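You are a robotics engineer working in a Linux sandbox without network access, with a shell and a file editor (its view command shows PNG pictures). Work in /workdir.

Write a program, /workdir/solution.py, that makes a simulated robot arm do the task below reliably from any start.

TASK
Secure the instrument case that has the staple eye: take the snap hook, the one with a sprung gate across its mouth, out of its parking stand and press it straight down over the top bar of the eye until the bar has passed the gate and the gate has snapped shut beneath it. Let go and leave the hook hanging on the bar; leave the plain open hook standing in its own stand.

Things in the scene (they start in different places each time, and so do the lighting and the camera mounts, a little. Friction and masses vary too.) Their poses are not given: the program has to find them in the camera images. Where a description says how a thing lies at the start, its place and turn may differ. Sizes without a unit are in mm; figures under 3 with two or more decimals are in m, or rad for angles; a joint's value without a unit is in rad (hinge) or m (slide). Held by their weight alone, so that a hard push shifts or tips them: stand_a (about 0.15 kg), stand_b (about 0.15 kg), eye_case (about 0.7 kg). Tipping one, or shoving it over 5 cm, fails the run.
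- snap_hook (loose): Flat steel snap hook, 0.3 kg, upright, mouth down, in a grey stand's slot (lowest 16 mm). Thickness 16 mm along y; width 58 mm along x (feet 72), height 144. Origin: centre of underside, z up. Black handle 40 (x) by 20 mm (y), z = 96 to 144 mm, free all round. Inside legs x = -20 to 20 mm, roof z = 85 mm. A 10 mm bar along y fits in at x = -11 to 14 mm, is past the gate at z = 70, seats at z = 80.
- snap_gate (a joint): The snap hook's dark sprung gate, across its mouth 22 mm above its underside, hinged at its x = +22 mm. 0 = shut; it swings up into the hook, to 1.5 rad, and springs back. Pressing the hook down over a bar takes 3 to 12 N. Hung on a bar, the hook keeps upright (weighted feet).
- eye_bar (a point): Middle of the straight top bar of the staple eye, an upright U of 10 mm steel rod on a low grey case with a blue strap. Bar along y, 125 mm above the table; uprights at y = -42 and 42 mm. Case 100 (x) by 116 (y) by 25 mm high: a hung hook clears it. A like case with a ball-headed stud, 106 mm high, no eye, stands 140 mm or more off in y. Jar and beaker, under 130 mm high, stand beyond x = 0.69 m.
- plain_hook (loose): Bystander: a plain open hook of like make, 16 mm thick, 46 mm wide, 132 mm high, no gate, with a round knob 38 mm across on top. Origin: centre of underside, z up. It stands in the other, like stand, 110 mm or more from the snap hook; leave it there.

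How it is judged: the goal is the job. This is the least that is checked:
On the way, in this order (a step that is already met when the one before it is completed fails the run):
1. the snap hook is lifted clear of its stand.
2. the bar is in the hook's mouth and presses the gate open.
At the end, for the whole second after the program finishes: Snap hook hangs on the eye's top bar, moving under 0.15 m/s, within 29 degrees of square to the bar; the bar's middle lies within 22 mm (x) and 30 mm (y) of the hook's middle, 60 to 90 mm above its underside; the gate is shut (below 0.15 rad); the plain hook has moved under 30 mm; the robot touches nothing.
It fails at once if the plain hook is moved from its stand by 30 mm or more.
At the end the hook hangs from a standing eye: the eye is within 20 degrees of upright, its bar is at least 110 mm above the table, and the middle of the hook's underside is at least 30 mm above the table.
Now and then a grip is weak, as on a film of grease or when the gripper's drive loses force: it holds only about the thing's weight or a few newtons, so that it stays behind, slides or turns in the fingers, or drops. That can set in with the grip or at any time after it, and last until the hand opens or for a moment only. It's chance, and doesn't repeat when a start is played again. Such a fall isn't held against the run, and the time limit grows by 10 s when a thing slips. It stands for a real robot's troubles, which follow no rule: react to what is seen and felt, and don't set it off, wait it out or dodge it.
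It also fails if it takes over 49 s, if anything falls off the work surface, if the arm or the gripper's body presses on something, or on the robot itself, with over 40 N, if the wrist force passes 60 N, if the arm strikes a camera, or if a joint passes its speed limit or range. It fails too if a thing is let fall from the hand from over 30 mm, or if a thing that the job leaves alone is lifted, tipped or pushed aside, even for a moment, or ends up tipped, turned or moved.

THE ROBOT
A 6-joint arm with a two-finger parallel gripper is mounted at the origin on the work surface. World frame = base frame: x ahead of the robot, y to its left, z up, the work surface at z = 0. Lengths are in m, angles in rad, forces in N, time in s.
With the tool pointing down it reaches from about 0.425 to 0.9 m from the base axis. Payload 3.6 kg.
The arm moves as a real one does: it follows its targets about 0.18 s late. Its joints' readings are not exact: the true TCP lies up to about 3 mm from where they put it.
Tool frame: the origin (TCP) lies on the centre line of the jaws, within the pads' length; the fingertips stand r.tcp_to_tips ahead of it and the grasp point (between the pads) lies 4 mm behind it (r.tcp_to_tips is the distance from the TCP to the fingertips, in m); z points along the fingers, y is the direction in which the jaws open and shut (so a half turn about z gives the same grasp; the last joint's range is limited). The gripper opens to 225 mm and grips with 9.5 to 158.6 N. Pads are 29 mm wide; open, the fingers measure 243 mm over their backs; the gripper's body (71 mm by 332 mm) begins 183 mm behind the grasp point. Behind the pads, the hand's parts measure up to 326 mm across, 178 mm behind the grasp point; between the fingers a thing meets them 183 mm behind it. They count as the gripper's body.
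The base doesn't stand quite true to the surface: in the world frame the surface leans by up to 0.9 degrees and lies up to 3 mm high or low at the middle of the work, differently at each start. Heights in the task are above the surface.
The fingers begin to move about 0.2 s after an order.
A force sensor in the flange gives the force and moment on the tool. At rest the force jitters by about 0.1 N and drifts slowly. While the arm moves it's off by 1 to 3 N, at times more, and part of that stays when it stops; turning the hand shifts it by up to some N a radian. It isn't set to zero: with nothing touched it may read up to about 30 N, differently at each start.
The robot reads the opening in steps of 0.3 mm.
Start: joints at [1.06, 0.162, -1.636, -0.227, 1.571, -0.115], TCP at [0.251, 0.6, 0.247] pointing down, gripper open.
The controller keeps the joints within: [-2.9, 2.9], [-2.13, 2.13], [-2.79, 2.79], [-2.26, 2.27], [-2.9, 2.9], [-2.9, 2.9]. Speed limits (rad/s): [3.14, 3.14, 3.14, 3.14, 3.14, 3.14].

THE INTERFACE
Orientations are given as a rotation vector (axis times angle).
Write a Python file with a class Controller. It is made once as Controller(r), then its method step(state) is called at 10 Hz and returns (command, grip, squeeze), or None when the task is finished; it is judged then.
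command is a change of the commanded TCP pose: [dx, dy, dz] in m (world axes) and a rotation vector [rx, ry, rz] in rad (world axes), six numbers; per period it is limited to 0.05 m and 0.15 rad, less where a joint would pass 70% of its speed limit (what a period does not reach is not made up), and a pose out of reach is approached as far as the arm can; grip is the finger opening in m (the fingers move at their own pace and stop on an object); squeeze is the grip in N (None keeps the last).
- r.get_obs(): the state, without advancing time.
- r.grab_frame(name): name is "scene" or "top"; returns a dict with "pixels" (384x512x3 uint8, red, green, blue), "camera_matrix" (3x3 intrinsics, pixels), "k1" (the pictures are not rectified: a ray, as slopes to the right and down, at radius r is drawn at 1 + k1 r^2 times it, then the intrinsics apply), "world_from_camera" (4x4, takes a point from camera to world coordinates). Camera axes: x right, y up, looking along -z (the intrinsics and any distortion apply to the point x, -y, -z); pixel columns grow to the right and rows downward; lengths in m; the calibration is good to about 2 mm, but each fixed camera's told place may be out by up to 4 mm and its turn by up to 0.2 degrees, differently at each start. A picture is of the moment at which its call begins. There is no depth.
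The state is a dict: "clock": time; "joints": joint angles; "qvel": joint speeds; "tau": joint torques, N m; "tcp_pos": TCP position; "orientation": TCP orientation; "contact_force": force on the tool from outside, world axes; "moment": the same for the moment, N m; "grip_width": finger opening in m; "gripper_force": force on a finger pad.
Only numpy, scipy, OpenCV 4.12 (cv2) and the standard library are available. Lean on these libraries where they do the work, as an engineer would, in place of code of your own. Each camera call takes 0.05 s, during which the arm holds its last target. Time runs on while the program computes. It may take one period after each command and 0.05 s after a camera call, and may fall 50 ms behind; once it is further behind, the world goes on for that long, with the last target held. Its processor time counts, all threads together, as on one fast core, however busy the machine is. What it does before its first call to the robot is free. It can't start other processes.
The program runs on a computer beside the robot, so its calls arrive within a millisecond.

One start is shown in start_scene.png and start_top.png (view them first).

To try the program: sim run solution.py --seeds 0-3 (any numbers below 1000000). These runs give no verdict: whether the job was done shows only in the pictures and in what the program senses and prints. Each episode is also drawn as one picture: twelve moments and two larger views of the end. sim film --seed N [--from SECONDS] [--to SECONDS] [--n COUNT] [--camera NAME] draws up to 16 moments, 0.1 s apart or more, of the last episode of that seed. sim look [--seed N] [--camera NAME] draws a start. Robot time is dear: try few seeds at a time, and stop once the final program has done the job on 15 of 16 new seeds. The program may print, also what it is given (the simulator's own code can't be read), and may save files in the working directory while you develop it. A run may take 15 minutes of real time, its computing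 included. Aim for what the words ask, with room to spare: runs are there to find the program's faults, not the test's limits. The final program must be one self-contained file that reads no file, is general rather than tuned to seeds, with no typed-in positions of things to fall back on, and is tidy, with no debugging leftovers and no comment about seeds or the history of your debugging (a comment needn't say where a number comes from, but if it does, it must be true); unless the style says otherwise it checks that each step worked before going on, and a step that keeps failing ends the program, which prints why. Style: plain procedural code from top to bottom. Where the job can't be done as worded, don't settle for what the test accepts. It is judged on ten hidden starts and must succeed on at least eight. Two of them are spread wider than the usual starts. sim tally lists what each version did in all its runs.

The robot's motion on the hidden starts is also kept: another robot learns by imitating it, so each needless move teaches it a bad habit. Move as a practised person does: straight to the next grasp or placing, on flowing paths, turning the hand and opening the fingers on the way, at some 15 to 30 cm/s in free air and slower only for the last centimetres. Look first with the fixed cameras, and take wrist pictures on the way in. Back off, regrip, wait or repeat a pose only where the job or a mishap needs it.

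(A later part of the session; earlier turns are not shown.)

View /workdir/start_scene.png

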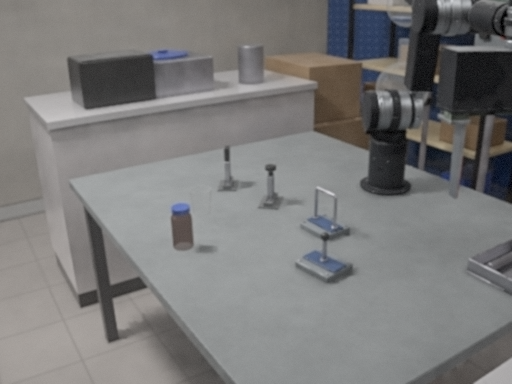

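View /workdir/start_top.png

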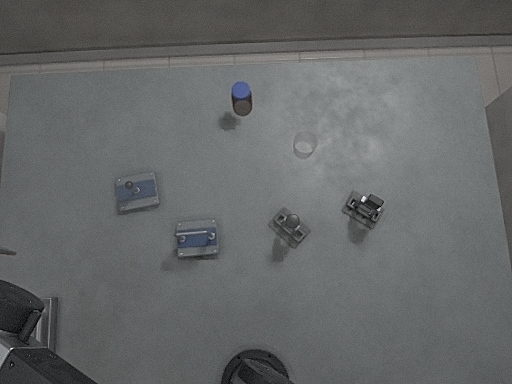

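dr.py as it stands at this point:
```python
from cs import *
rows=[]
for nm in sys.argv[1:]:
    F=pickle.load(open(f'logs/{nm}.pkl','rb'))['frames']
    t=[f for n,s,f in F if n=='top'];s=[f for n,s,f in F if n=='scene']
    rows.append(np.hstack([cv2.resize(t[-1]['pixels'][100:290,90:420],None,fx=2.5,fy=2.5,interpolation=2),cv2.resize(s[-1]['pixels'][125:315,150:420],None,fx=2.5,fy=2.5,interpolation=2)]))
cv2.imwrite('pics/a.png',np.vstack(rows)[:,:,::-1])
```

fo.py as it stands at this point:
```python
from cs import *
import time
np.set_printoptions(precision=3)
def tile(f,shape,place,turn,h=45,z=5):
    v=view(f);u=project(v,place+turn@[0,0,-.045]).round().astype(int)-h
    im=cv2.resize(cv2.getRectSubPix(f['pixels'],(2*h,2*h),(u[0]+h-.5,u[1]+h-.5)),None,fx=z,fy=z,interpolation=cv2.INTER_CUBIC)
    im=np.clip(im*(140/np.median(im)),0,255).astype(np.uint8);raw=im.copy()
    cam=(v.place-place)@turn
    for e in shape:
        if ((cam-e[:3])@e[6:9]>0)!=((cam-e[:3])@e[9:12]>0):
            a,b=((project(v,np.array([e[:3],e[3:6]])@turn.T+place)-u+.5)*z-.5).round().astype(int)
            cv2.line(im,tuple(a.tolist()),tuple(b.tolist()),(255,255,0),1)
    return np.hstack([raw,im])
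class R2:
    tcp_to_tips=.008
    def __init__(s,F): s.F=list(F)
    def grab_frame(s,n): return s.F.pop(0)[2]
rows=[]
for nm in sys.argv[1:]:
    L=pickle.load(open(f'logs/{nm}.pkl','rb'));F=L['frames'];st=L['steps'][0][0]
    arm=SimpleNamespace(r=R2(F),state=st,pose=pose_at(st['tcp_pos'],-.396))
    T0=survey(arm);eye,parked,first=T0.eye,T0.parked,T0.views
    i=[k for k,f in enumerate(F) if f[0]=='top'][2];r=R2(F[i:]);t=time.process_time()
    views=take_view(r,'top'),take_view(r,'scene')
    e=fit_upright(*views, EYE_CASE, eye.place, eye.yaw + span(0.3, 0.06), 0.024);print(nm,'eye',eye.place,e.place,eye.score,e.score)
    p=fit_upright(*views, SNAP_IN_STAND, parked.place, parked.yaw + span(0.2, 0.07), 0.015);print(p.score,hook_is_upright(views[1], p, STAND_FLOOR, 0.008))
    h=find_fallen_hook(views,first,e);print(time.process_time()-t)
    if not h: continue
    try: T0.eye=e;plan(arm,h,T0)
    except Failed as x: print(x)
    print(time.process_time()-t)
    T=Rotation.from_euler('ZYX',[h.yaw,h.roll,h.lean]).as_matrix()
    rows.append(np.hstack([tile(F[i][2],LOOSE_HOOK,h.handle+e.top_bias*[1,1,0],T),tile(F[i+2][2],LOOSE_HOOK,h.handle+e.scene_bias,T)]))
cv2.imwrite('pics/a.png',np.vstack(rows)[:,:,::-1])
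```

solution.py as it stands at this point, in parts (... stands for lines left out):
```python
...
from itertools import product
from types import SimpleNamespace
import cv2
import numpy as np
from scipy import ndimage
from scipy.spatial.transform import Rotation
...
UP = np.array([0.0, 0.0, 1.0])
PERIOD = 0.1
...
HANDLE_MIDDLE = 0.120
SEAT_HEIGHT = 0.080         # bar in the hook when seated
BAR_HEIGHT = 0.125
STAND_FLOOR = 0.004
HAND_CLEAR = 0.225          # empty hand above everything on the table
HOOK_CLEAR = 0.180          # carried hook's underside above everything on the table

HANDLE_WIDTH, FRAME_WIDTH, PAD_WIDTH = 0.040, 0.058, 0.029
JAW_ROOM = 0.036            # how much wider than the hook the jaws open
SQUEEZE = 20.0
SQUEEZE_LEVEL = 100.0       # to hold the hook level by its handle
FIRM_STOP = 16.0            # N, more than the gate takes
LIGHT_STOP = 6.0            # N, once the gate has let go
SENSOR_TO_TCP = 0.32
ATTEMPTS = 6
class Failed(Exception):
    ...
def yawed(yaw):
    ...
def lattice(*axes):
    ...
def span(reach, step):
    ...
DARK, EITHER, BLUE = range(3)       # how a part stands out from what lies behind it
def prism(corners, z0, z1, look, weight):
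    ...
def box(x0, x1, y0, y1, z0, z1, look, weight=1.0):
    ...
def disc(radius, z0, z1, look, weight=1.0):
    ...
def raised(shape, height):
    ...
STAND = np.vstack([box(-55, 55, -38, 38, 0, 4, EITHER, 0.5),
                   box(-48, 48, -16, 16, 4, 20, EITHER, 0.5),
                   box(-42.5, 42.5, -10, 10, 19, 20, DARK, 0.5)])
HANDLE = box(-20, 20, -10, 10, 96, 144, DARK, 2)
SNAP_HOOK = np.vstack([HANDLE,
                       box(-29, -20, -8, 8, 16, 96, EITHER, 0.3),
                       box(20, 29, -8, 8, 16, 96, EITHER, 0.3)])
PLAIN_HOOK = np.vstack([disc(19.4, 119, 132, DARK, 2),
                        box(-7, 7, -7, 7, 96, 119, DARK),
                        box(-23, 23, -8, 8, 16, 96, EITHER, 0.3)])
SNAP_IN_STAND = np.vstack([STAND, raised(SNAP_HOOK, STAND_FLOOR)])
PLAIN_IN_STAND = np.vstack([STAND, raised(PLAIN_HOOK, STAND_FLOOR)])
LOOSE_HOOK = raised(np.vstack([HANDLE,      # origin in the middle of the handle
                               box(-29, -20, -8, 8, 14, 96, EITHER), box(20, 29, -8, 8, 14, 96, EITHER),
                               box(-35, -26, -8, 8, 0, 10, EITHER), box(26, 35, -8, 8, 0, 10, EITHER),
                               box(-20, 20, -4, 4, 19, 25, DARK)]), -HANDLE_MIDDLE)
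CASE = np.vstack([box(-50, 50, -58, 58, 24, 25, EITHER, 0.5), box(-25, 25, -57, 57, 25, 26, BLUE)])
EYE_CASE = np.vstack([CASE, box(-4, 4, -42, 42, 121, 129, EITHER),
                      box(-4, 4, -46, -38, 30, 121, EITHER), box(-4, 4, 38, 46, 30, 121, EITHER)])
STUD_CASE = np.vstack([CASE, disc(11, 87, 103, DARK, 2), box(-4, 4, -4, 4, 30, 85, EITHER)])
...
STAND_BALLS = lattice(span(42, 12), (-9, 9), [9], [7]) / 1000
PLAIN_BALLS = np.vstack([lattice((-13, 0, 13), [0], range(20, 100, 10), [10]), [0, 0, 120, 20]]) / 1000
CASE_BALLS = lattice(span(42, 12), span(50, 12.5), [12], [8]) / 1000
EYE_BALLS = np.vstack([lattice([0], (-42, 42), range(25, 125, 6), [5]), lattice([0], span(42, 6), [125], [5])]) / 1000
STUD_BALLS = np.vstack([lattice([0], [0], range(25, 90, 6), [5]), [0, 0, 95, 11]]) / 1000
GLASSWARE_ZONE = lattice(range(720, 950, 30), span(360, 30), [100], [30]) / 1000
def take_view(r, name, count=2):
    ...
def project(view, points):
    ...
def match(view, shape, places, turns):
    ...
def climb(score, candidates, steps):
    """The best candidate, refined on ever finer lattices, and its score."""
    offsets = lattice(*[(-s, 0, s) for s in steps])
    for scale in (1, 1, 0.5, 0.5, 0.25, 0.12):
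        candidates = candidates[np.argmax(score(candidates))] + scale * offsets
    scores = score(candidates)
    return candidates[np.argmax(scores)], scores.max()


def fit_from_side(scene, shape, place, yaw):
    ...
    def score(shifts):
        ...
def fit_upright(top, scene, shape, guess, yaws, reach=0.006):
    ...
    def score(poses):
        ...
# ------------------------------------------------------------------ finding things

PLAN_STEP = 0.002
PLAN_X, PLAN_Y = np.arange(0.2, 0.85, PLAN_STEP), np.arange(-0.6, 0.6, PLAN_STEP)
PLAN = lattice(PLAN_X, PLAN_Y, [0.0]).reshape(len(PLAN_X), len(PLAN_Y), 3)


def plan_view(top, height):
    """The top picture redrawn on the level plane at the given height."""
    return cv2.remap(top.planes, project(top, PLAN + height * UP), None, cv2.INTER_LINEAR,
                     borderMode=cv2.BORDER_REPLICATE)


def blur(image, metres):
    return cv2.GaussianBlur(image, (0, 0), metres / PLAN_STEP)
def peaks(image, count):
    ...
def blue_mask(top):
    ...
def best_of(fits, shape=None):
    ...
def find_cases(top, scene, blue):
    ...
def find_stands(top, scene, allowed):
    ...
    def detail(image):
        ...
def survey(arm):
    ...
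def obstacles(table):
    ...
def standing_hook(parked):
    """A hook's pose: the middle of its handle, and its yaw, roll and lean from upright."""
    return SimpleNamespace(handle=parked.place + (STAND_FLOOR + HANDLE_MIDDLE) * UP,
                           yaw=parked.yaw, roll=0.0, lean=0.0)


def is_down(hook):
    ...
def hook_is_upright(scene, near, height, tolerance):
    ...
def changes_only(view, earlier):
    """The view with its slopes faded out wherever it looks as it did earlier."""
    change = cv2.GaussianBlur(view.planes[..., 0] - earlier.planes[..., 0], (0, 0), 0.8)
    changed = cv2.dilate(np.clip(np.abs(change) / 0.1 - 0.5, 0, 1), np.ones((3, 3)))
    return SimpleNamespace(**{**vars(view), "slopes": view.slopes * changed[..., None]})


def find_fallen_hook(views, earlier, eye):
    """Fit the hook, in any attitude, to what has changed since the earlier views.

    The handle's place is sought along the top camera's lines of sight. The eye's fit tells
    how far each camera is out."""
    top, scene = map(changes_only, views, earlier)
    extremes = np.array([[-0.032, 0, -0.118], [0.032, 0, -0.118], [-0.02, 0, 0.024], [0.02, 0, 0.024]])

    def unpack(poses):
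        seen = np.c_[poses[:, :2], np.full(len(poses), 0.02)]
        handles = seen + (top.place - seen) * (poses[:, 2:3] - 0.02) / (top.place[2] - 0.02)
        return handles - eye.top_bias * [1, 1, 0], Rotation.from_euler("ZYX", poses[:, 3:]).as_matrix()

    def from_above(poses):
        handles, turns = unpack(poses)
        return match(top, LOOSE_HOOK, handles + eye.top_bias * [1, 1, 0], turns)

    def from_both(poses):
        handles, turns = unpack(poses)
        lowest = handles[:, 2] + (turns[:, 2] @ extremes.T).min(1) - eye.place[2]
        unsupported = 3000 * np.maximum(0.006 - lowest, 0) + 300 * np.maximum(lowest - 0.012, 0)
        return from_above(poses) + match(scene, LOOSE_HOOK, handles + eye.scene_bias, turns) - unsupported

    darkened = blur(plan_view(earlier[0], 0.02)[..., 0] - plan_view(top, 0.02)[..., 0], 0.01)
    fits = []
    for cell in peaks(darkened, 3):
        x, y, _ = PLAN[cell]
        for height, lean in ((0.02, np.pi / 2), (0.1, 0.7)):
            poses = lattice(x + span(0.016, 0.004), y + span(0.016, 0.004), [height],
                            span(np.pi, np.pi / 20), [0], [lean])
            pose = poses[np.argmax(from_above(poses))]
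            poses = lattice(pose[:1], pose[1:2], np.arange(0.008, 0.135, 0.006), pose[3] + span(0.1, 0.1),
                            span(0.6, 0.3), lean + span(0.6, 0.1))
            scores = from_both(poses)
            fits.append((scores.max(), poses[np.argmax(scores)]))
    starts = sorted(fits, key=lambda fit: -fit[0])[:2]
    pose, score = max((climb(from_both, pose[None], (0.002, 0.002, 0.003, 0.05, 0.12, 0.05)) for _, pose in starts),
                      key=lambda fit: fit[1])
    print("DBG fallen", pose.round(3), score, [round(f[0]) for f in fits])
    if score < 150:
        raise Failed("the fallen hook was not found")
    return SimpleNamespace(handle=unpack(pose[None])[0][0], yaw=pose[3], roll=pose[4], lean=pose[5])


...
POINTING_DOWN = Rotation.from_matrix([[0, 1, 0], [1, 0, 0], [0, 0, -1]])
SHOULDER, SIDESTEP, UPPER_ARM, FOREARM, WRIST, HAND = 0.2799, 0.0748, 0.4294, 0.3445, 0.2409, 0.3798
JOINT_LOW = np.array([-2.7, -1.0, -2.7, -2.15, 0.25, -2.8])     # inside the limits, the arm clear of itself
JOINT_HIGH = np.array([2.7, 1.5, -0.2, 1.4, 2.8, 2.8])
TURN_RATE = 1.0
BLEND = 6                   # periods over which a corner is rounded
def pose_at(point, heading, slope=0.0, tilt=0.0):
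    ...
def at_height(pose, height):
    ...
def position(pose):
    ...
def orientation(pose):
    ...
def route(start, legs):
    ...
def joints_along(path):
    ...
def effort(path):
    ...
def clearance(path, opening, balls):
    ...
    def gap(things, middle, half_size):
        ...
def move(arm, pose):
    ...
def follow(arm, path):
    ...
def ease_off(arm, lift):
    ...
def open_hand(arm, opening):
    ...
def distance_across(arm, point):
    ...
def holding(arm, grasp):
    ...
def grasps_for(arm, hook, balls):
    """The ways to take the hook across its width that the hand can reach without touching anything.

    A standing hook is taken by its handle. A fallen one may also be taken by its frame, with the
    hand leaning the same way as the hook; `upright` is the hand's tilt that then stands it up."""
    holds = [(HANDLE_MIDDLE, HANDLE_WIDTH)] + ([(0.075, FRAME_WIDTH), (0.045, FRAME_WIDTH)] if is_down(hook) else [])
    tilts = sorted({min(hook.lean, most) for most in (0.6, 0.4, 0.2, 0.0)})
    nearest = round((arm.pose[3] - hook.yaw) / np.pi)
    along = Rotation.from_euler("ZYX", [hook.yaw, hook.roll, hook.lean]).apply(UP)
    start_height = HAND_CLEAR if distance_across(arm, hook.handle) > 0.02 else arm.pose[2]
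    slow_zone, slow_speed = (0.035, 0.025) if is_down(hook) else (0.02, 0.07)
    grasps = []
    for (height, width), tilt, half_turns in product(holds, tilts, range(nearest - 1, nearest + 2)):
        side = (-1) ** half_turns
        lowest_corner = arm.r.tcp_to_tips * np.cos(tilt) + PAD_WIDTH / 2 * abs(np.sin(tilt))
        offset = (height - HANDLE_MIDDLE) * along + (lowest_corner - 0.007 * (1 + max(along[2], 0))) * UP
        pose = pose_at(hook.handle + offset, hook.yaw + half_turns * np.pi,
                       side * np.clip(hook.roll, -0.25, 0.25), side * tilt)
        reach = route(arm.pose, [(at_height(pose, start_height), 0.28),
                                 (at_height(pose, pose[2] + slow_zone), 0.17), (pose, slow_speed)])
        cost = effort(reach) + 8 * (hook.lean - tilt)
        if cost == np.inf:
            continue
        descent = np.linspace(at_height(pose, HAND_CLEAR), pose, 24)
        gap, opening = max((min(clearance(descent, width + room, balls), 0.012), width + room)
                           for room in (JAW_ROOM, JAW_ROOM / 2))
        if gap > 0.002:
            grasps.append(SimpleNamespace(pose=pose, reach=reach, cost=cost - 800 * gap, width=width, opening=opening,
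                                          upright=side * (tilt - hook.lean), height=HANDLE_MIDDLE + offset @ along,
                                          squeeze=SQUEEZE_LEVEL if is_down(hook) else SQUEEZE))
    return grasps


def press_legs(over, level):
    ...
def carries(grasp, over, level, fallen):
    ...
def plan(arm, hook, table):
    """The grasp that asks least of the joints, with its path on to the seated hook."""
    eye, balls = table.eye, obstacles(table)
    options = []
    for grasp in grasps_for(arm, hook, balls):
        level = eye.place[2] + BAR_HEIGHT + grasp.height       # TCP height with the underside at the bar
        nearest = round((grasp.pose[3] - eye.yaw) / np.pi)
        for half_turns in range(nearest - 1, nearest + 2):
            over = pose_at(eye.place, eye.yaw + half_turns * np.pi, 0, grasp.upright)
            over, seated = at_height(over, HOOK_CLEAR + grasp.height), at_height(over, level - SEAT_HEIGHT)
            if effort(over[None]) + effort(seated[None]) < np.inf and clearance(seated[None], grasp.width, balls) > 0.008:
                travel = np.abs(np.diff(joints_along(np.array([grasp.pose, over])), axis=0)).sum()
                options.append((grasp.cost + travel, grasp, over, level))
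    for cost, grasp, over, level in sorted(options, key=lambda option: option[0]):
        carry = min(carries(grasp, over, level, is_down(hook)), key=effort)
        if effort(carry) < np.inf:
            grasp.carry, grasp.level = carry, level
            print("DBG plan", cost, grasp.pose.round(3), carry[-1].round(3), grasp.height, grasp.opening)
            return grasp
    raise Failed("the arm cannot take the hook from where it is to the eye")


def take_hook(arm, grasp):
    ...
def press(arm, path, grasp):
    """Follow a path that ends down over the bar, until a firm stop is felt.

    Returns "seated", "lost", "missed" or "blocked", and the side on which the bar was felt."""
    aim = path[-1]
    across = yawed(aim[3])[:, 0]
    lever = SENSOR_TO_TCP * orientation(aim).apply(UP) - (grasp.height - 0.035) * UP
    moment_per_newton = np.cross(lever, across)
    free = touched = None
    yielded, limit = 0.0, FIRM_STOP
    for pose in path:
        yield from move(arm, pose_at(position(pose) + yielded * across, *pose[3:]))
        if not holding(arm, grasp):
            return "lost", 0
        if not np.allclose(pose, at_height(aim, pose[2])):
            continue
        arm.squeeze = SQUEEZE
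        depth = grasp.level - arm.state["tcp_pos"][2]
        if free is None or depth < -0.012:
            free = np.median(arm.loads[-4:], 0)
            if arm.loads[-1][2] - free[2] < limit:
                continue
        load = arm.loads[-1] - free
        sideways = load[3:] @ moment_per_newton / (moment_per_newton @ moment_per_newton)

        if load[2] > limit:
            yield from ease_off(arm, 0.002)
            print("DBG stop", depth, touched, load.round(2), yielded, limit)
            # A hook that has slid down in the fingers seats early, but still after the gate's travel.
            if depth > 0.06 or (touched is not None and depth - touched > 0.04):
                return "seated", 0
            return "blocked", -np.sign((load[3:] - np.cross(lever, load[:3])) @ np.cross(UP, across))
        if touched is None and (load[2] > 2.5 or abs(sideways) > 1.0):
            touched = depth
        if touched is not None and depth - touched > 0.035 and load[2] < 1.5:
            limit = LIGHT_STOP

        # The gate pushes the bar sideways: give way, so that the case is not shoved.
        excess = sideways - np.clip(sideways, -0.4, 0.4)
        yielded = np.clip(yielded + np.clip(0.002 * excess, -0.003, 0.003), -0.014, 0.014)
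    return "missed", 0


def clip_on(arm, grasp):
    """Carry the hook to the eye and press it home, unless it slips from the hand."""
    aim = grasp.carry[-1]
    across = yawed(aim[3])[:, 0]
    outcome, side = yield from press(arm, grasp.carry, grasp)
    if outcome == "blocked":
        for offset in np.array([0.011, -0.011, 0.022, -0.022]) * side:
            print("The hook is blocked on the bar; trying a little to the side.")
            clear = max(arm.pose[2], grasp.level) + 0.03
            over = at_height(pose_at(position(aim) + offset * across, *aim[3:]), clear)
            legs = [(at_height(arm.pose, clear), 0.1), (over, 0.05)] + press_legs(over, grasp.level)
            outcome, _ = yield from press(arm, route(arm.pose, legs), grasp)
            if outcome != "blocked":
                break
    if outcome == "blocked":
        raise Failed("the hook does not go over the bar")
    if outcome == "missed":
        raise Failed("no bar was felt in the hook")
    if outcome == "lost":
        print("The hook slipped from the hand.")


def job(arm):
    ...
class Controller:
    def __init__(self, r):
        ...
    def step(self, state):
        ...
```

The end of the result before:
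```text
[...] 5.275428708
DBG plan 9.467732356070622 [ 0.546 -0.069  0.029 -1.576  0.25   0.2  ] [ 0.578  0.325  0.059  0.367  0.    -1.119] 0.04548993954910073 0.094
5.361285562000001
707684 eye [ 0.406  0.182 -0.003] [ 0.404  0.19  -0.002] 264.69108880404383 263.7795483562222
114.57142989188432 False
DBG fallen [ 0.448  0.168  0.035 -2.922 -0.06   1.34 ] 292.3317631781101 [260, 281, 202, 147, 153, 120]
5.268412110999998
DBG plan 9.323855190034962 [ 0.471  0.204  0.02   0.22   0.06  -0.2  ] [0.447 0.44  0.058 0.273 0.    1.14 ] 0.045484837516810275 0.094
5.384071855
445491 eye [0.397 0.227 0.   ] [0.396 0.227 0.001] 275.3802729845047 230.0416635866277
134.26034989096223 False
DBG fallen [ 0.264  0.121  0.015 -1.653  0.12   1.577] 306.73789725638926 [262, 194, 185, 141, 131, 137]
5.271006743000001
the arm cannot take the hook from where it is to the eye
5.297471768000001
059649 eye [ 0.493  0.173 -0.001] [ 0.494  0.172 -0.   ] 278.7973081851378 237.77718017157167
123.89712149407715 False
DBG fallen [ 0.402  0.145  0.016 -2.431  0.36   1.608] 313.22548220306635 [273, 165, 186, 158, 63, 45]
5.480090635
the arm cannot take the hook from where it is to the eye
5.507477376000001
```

```bash
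cd /workdir; python3 - <<'E'
s=open('solution.py').read()
def rep(a,b):
    global s
    assert a in s,a
    s=s.replace(a,b)
rep('''    nearest = round((arm.pose[3] - hook.yaw)''','''    slopes = sorted({hook.roll - np.clip(hook.roll, -slack, slack) for slack in (0.1, 0.35)})
    nearest = round((arm.pose[3] - hook.yaw)''')
rep('for (height, width), tilt, half_turns in product(holds, tilts, range','for (height, width), tilt, slope, half_turns in product(holds, tilts, slopes, range')
rep('''hook.yaw + half_turns * np.pi,
                       side * np.clip(hook.roll, -0.25, 0.25), side * tilt)''','hook.yaw + half_turns * np.pi, side * slope, side * tilt)')
rep('8 * (hook.lean - tilt)','8 * (hook.lean - tilt) + 15 * abs(hook.roll - slope)')
open('solution.py','w').write(s)
E
python3 fo.py 511145 938855 707684 445491 059649 | grep -E "plan|cannot"; mk(){ (cat solution.py; echo "DROP=$1"; sed 's/%20==0/%3==0 and 0/' wrap.py) > dev.py; }; mk(){ (cat solution.py; echo "DROP=$1"; cat wrap.py) > dev.py; }; mk 0; sim run dev.py --seeds 6,20,22,23
```

```text
DBG plan 16.324225908830392 [ 0.831  0.518  0.023 -0.439 -0.    -0.2  ] [0.703 0.532 0.134 0.233 0.    1.39 ] 0.11993345232155746 0.076
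DBG plan 11.63791192369053 [ 0.517 -0.076  0.033 -1.576  0.17   0.   ] [ 0.578  0.325  0.088  0.367  0.    -1.319] 0.0748365219487841 0.094
DBG plan 10.683862808211533 [ 0.471  0.204  0.02   0.22  -0.    -0.2  ] [0.447 0.44  0.058 0.273 0.    1.14 ] 0.045484837516810275 0.094
the arm cannot take the hook from where it is to the eye
the arm cannot take the hook from where it is to the eye
seed 6: ran (30.9 s, 1.6 s of it while the program computed)
  peaks (forces smoothed over 0.04 s; joint_speed as a share of its limit): {'wrist_N': 9.81, 'joint_speed': 0.28}
  printed:
    LOG 938855
    DBG [ 0.5482  0.1842 -0.002 ] [ 0.608  -0.3725  0.1243]
    DBG plan -3.7888080296687345 [ 0.713 -0.55   0.118 -2.447 -0.    -0.   ] [ 0.578  0.324  0.127 -2.774  0.     0.   ] 0.11399999999999999 0.076
    INJECT drop 8.7667 [ 0.64627625 -0.15139278  0.29598805]
    The hook slipped from the hand.
    DBG at [-0.0159  0.0111 -0.013 ] 8.995251753926278
    DBG at [-0.0156  0.011  -0.013 ] 10.339210925996305
    DBG at [-0.0014  0.0006 -0.0118] 4.285987401101738
    DBG fallen [ 0.475 -0.04   0.044 -1.583  0.254  1.325] 244.0377812832594 [199, 216, 149, 89, 142, 129]
    DBG plan 11.662948095776615 [ 0.52  -0.075  0.033 -1.583  0.154  0.   ] [ 0.578  0.325  0.088  0.367  0.    -1.325] 0.07484728484775899 0.094
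    DBG stop 0.07552894915454877 0.016222322572574555 [ 0.02 -0.23  6.93 -2.24 -1.04  0.31] -0.010311541324815165 6.0
    DBG at [-0.0055  0.0039 -0.003 ] 62.27439706325531
    The snap hook hangs on the eye.
seed 20: ran (27.28 s, 1.68 s of it while the program computed)
  peaks (forces smoothed over 0.04 s; joint_speed as a share of its limit): {'wrist_N': 34.19, 'joint_speed': 0.34}
  printed:
    LOG 707684
    DBG [ 0.4061  0.1816 -0.0026] [ 0.4158 -0.0995  0.125 ]
    DBG plan -2.796862800024489 [ 0.428 -0.235  0.119 -2.341 -0.    -0.   ] [ 0.445  0.42   0.126 -2.869  0.     0.   ] 0.11399999999999999 0.076
    INJECT drop 6.8833 [ 0.42869197 -0.04062407  0.28937499]
    The hook slipped from the hand.
    DBG at [ 0.0095 -0.0079 -0.0072] 18.065500555955808
    DBG at [ 0.0129 -0.0109 -0.0072] 18.843414103239773
    DBG at [ 0.0008 -0.0005 -0.0076] 5.37505090762861
    DBG fallen [ 0.448  0.168  0.048 -3.029  0.06   1.24 ] 309.43666513077915 [224, 166, 247, 253, 124, 124]
    DBG plan 9.274045650580867 [ 0.464  0.205  0.028  0.113 -0.    -0.4  ] [0.447 0.439 0.059 0.273 0.    0.84 ] 0.04621464201711985 0.094
    DBG stop 0.07578067947971855 0.01588941156109852 [-8.19 -2.06 32.5   7.68  4.47  2.39] 0.009549310389782411 6.0
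    DBG at [ 0.0031 -0.0026 -0.0075] 89.01054428815841
    The snap hook hangs on the eye.
seed 22: ran (13.3 s, 1.55 s of it while the program computed)
  peaks (forces smoothed over 0.04 s; joint_speed as a share of its limit): {'wrist_N': 9.89, 'joint_speed': 0.22}
  printed:
    LOG 714396
    DBG [ 0.5725  0.3386 -0.0034] [ 0.5087 -0.0629  0.1237]
    DBG plan -2.7588513176968217 [ 0.513 -0.123  0.118 -2.424 -0.    -0.   ] [ 0.665  0.534  0.126 -2.881  0.     0.   ] 0.11399999999999999 0.076
    INJECT drop 6.475 [ 0.51380626 -0.05425413  0.26210959]
    The hook slipped from the hand.
    DBG at [-0.0132  0.0104 -0.0155] 10.021561677008865
    DBG at [-0.0072  0.0057  0.0061] 10.694180610217156
    DBG at [-0.004   0.0024 -0.0011] 4.091318422183394
    DBG fallen [ 0.691  0.152  0.054  2.33  -0.284  1.256] 132.3487684772753 [119, 79, 113, 115, 81, 73]
    Giving up: the fallen hook was not found.
seed 23: ran (15.47 s, 1.42 s of it while the program computed)
  peaks (forces smoothed over 0.04 s; joint_speed as a share of its limit): {'wrist_N': 10.04, 'joint_speed': 0.19}
  printed:
    LOG 976804
    DBG [ 0.436   0.4207 -0.0009] [ 0.5857 -0.3305  0.1269]
    DBG plan -3.5022442732509718 [ 0.673 -0.514  0.121 -2.403 -0.    -0.   ] [0.606 0.768 0.128 0.045 0.    0.   ] 0.11399999999999999 0.076
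    INJECT drop 8.5417 [ 0.64720984 -0.11546957  0.29777316]
    The hook slipped from the hand.
    DBG at [-0.0021  0.0021 -0.0002] 24.17841545846313
    DBG at [-0.0017  0.0018  0.0072] 22.27034907862544
    DBG at [-0.0035  0.0016  0.0069] 5.070655155088752
    DBG fallen [ 0.597 -0.315  0.037  2.393 -0.016  1.29 ] 145.33323262818158 [131, 127, 124, 99, 128, 105]
    Giving up: the fallen hook was not found.
seed 6 drawn, picture: /workdir/pics/film_35_6.png
seed 20 drawn, picture: /workdir/pics/film_35_20.png
seed 22 drawn, picture: /workdir/pics/film_35_22.png
seed 23 drawn, picture: /workdir/pics/film_35_23.png
4 run
```

```bash
cd /workdir; python3 dr.py 714396 976804; sim tally | tail -3
```

View /workdir/pics/a.png

View /workdir/pics/film_35_20.png

```text
version 7, dev.py: 4 runs, on seeds 2,6,20-21; peak wrist force 80 N, highest fall 151 mm, largest shift of a thing to be left alone 4 mm
version 8, dev.py: 4 runs, on seeds 6,20,22-23; peak wrist force 34 N, highest fall 148 mm, largest shift of a thing to be left alone 6 mm
The program as it stands hasn't run.
```

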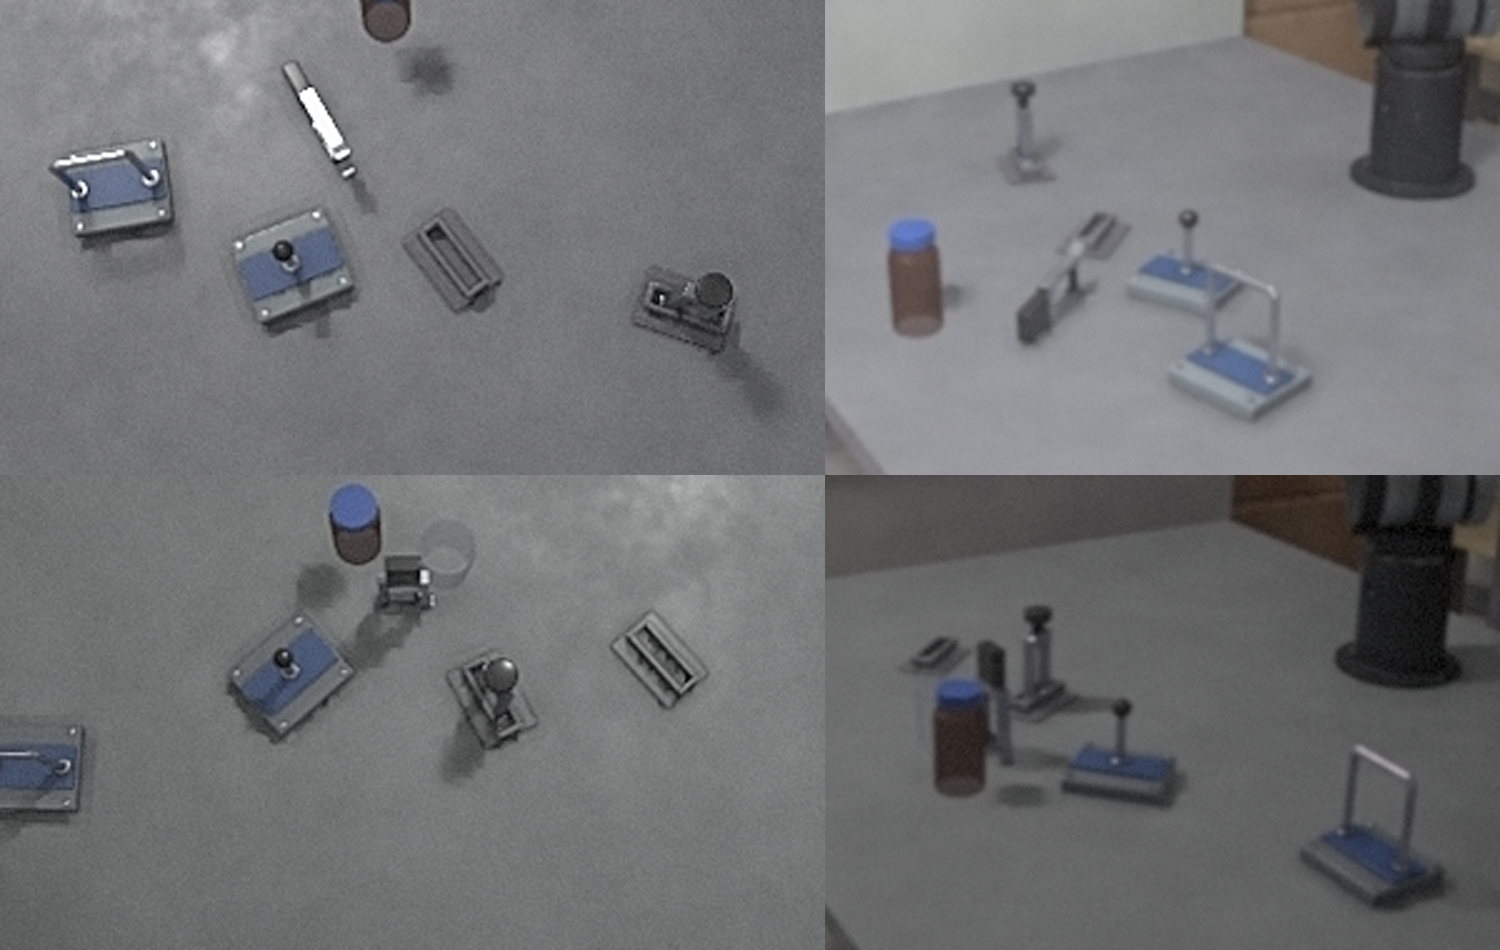

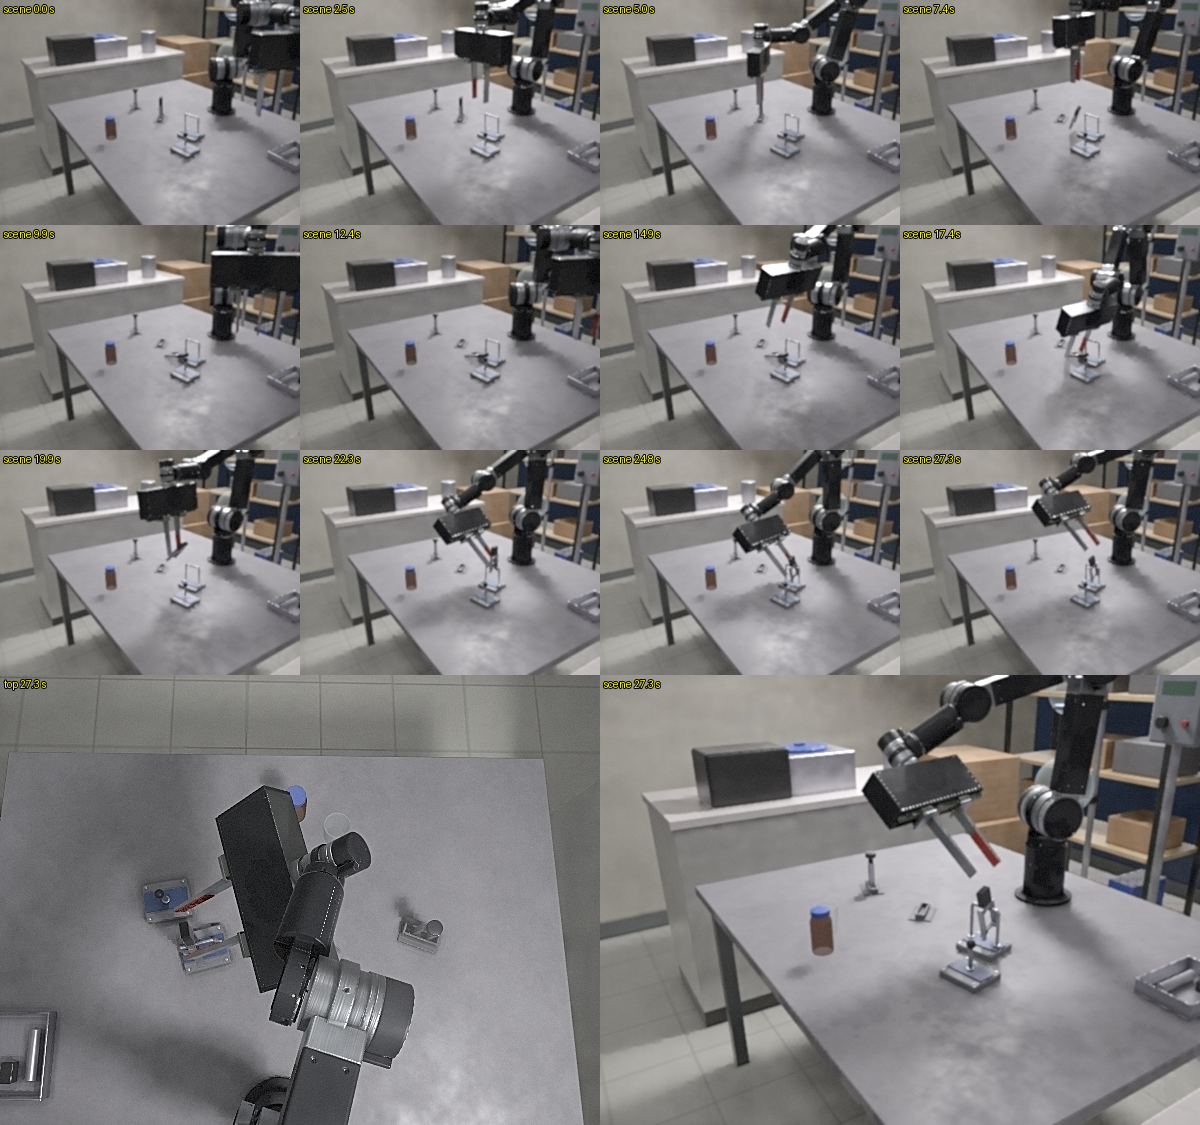

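```bash
cd /workdir; python3 - <<'E'
s=open('solution.py').read()
def rep(a,b):
    global s
    assert a in s,a
    s=s.replace(a,b)
def between(a,b,new):
    global s
    i=s.index(a);j=s.index(b,i);s=s[:i]+new+s[j:]
rep('''def plan_view(top, height):
    """The top picture redrawn on the level plane at the given height."""
    return cv2.remap(top.planes, project(top,''','''def plan_view(view, height):
    """The picture redrawn on the level plane at the given height."""
    return cv2.remap(view.planes, project(view,''')
between('def find_fallen_hook','# -----','''def fit_loose(top, scene, eye, guess, lean, on_edge):
    """Fit the loose hook in all six freedoms, from a guess of its handle's place and its lean.

    The handle moves along the top camera's lines of sight. The eye's fit tells how far each
    camera is out."""
    spin = yawed(np.pi / 2 if on_edge else 0.0)
    extremes = np.array([[-0.032, 0, -0.118], [0.032, 0, -0.118], [-0.02, 0, 0.024], [0.02, 0, 0.024]])
    top_bias = eye.top_bias * [1, 1, 0]

    def unpack(poses):
        seen = np.c_[poses[:, :2], np.full(len(poses), guess[2])]
        handles = seen + (top.place - seen) * (poses[:, 2:3] - guess[2]) / (top.place[2] - guess[2])
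        return handles - top_bias, Rotation.from_euler("ZYX", poses[:, 3:]).as_matrix() @ spin

    def from_above(poses):
        handles, turns = unpack(poses)
        return match(top, LOOSE_HOOK, handles + top_bias, turns)

    def from_both(poses):
        handles, turns = unpack(poses)
        lowest = handles[:, 2] + (turns[:, 2] @ extremes.T).min(1) - eye.place[2]
        unsupported = 3000 * np.maximum(0.002 - lowest, 0) + 300 * np.maximum(lowest - 0.012, 0)
        return from_above(poses) + match(scene, LOOSE_HOOK, handles + eye.scene_bias, turns) - unsupported

    shifts = span(0.016, 0.004)
    poses = lattice(guess[0] + shifts, guess[1] + shifts, guess[2:], span(np.pi, np.pi / 16), [0], [lean])
    pose = poses[np.argmax(from_above(poses))]
    poses = pose + lattice([0], [0], span(0.024, 0.006), span(0.1, 0.1), span(0.3, 0.3), span(0.3, 0.1))
    pose = poses[np.argmax(from_both(poses))]
    for _ in range(2):
        pose, _ = climb(from_both, pose[None], (0.002, 0.002, 0, 0.05, 0, 0))
        pose, score = climb(from_both, pose[None], (0, 0, 0.003, 0, 0.12, 0.05))
    yaw, roll, lean = pose[3:] if pose[5] >= 0 else (pose[3] + np.pi, -pose[4], -pose[5])
    return SimpleNamespace(handle=unpack(pose[None])[0][0], yaw=yaw, roll=roll, lean=lean,
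                           on_edge=on_edge, score=score)


def find_fallen_hook(views, earlier, eye):
    """Look for the hook flat, propped, steep, standing or on its edge, where the pictures have darkened."""
    top, scene = map(changes_only, views, earlier)
    fits = []
    for height, lean, on_edge in ((0.015, np.pi / 2, False), (0.05, 1.25, False), (0.095, 0.7, False),
                                  (0.12, 0.0, False), (0.022, 1.7, True)):
        darkened = sum(plan_view(old, height)[..., 0] - plan_view(new, height)[..., 0]
                       for old, new in zip(earlier, views))
        for cell in peaks(blur(darkened, 0.01), 2):
            fits.append(fit_loose(top, scene, eye, PLAN[cell] + height * UP, lean, on_edge))
    hook = best_of(fits)
    print("DBG fallen", hook, [round(f.score) for f in fits])
    if hook is None or hook.score < 150:
        raise Failed("the fallen hook was not found")
    return hook


''')
rep('lattice(*[(-s, 0, s) for s in steps])','lattice(*[np.unique([-s, 0, s]) for s in steps])')
rep('''    """A hook's pose: the middle of its handle, and its yaw, roll and lean from upright."""''','''    """A hook's pose: the middle of its handle, its yaw, roll and lean from upright, and whether it
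    leans onto its narrow edge rather than its flat."""''')
rep('roll=0.0, lean=0.0)','roll=0.0, lean=0.0, on_edge=False)')
rep('HANDLE_WIDTH, FRAME_WIDTH, PAD_WIDTH = 0.040, 0.058, 0.029','HANDLE_WIDTH, HANDLE_THICKNESS, FRAME_WIDTH, PAD_WIDTH = 0.040, 0.020, 0.058, 0.029')
between('    """The ways to take the hook across','    tilts =','''    """The ways to take the hook that the hand can reach without touching anything.

    A standing hook is taken by its handle. A fallen one may also be taken by its frame, with the
    hand leaning the same way as the hook; `upright` is the hand's tilt that then stands it up."""
    holds = [(HANDLE_MIDDLE, HANDLE_THICKNESS if hook.on_edge else HANDLE_WIDTH)]
    if is_down(hook) and not hook.on_edge:
        holds += [(0.075, FRAME_WIDTH), (0.045, FRAME_WIDTH)]
''')
rep('''        offset = (height - HANDLE_MIDDLE) * along + (lowest_corner - 0.007 * (1 + max(along[2], 0))) * UP
''','''        overlap = lowest_corner if hook.on_edge else 0.007 * (1 + max(along[2], 0))
        offset = (height - HANDLE_MIDDLE) * along + (lowest_corner - overlap) * UP
''')
rep('''    options = []
    for grasp in''','''    jaw_line = eye.yaw + (np.pi / 2 if hook.on_edge else 0)
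    options = []
    for grasp in''')
rep('round((grasp.pose[3] - eye.yaw)','round((grasp.pose[3] - jaw_line)')
rep('pose_at(eye.place, eye.yaw + half_turns','pose_at(eye.place, jaw_line + half_turns')
rep('grasp.carry, grasp.level = carry, level','grasp.carry, grasp.level, grasp.across = carry, level, yawed(eye.yaw)[:, 0]')
rep('''    aim = path[-1]
    across = yawed(aim[3])[:, 0]''','''    aim, across = path[-1], grasp.across''')
rep('''    across = yawed(aim[3])[:, 0]\n''','')
rep('offset * across','offset * grasp.across')
rep('arm.squeeze = SQUEEZE\n','arm.squeeze = min(grasp.squeeze, 2 * SQUEEZE)\n')
open('solution.py','w').write(s)
s=open('fo.py').read()
rep("h.lean]).as_matrix()","h.lean]).as_matrix()@yawed(np.pi/2*h.on_edge)");rep('h=45,z=5','h=40,z=3')
open('fo.py','w').write(s)
E
python3 fo.py 511145 938855 707684 445491 059649 714396 976804| grep -v "DBG at" | sed 's/np.float64//g'
```

View /workdir/pics/a.png

```text
511145 eye [ 0.605  0.357 -0.002] [ 0.605  0.357 -0.001] 283.8765638223849 281.1248536781641
100.56578260045498 False
DBG fallen namespace(handle=array([0.722, 0.411, 0.02 ]), yaw=(2.711393571891076), roll=(-0.3444), lean=(1.5827963267948966), on_edge=False, score=(324.0422589853406)) [324, 203, 161, 148, 197, 87, 161, 98, 186, 182]
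3.0626261680000004
DBG plan 16.23953079084707 [ 0.831  0.518  0.024 -0.43  -0.    -0.2  ] [0.703 0.532 0.134 0.233 0.    1.383] 0.11995796836715729 0.076
3.255608627
938855 eye [ 0.548  0.184 -0.002] [ 0.548  0.185 -0.002] 226.42185872490518 227.94275629078038
116.78563756318763 False
DBG fallen namespace(handle=array([ 0.475, -0.041,  0.045]), yaw=(-1.6142963267948947), roll=(0.28440000000000004), lean=(1.2935), on_edge=False, score=(240.85042575001717)) [160, 86, 241, 130, 123, 53, 40, 38, 123, 147]
3.0136687560000004
DBG plan 11.39913978967652 [ 0.52  -0.077  0.032 -1.614  0.184  0.   ] [ 0.578  0.325  0.088  0.367  0.    -1.294] 0.07477946156111617 0.094
3.142243551000001
707684 eye [ 0.406  0.182 -0.003] [ 0.404  0.19  -0.002] 264.69108880404383 268.4060653911438
114.39898827809375 False
DBG fallen namespace(handle=array([0.448, 0.167, 0.036]), yaw=(-3.0605926535897936), roll=(0.044399999999999995), lean=(1.3517963267948965), on_edge=False, score=(273.69867587834597)) [202, 274, 223, 164, 106, 84, 82, 57, 169, 146]
3.092183201000001
DBG plan 10.349218227251797 [ 0.464  0.205  0.022  0.081 -0.    -0.2  ] [0.447 0.439 0.059 0.273 0.    1.152] 0.04547791261181197 0.094
3.244502097
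445491 eye [0.397 0.227 0.   ] [0.396 0.227 0.001] 275.3802729845047 230.0416635866277
134.26034989096223 False
DBG fallen namespace(handle=array([0.264, 0.121, 0.014]), yaw=(-1.648645867644257), roll=(0.1344), lean=(1.5832963267948965), on_edge=False, score=(306.6905069379136)) [307, 215, 127, 117, 67, 136, 42, 44, 147, 127]
3.0864180450000003
the arm cannot take the hook from where it is to the eye
3.1487909
059649 eye [ 0.493  0.173 -0.001] [ 0.494  0.172 -0.   ] 278.7973081851378 237.77718017157167
123.89712149407715 False
DBG fallen namespace(handle=array([0.405, 0.145, 0.015]), yaw=(-2.4371944901923435), roll=(0.34559999999999996), lean=(1.6207963267948966), on_edge=False, score=(314.241425126791)) [314, 213, 145, 258, 53, 179, 61, 113, 181, 134]
2.9937101389999974
the arm cannot take the hook from where it is to the eye
3.0805224520000003
714396 eye [ 0.573  0.339 -0.003] [ 0.573  0.338 -0.003] 238.34789609941072 239.7122107913019
116.92872279388828 False
DBG fallen namespace(handle=array([0.706, 0.135, 0.031]), yaw=(2.1598449493429888), roll=(0.0144), lean=(1.6564999999999999), on_edge=True, score=(234.54567684075144)) [124, 125, 112, 108, 69, 100, 66, 50, 235, 222]
2.8649105509999977
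the arm cannot take the hook from where it is to the eye
2.894249491
976804 eye [ 0.436  0.421 -0.001] [ 0.438  0.423 -0.003] 274.8313417909667 273.4633985427208
112.66405821619554 False
DBG fallen namespace(handle=array([ 0.651, -0.011,  0.12 ]), yaw=(1.5017963267948984), roll=(-0.0), lean=(0.04399999999999995), on_edge=False, score=(229.00515922904015)) [140, 119, 132, 90, 135, 48, 229, 23, 139, 123]
2.815674964000003
DBG plan -5.075578689163372 [ 0.651 -0.017  0.115 -1.64  -0.    -0.044] [0.608 0.768 0.126 0.052 0.    0.   ] 0.11464201702936466 0.076
2.8312281860000006
```

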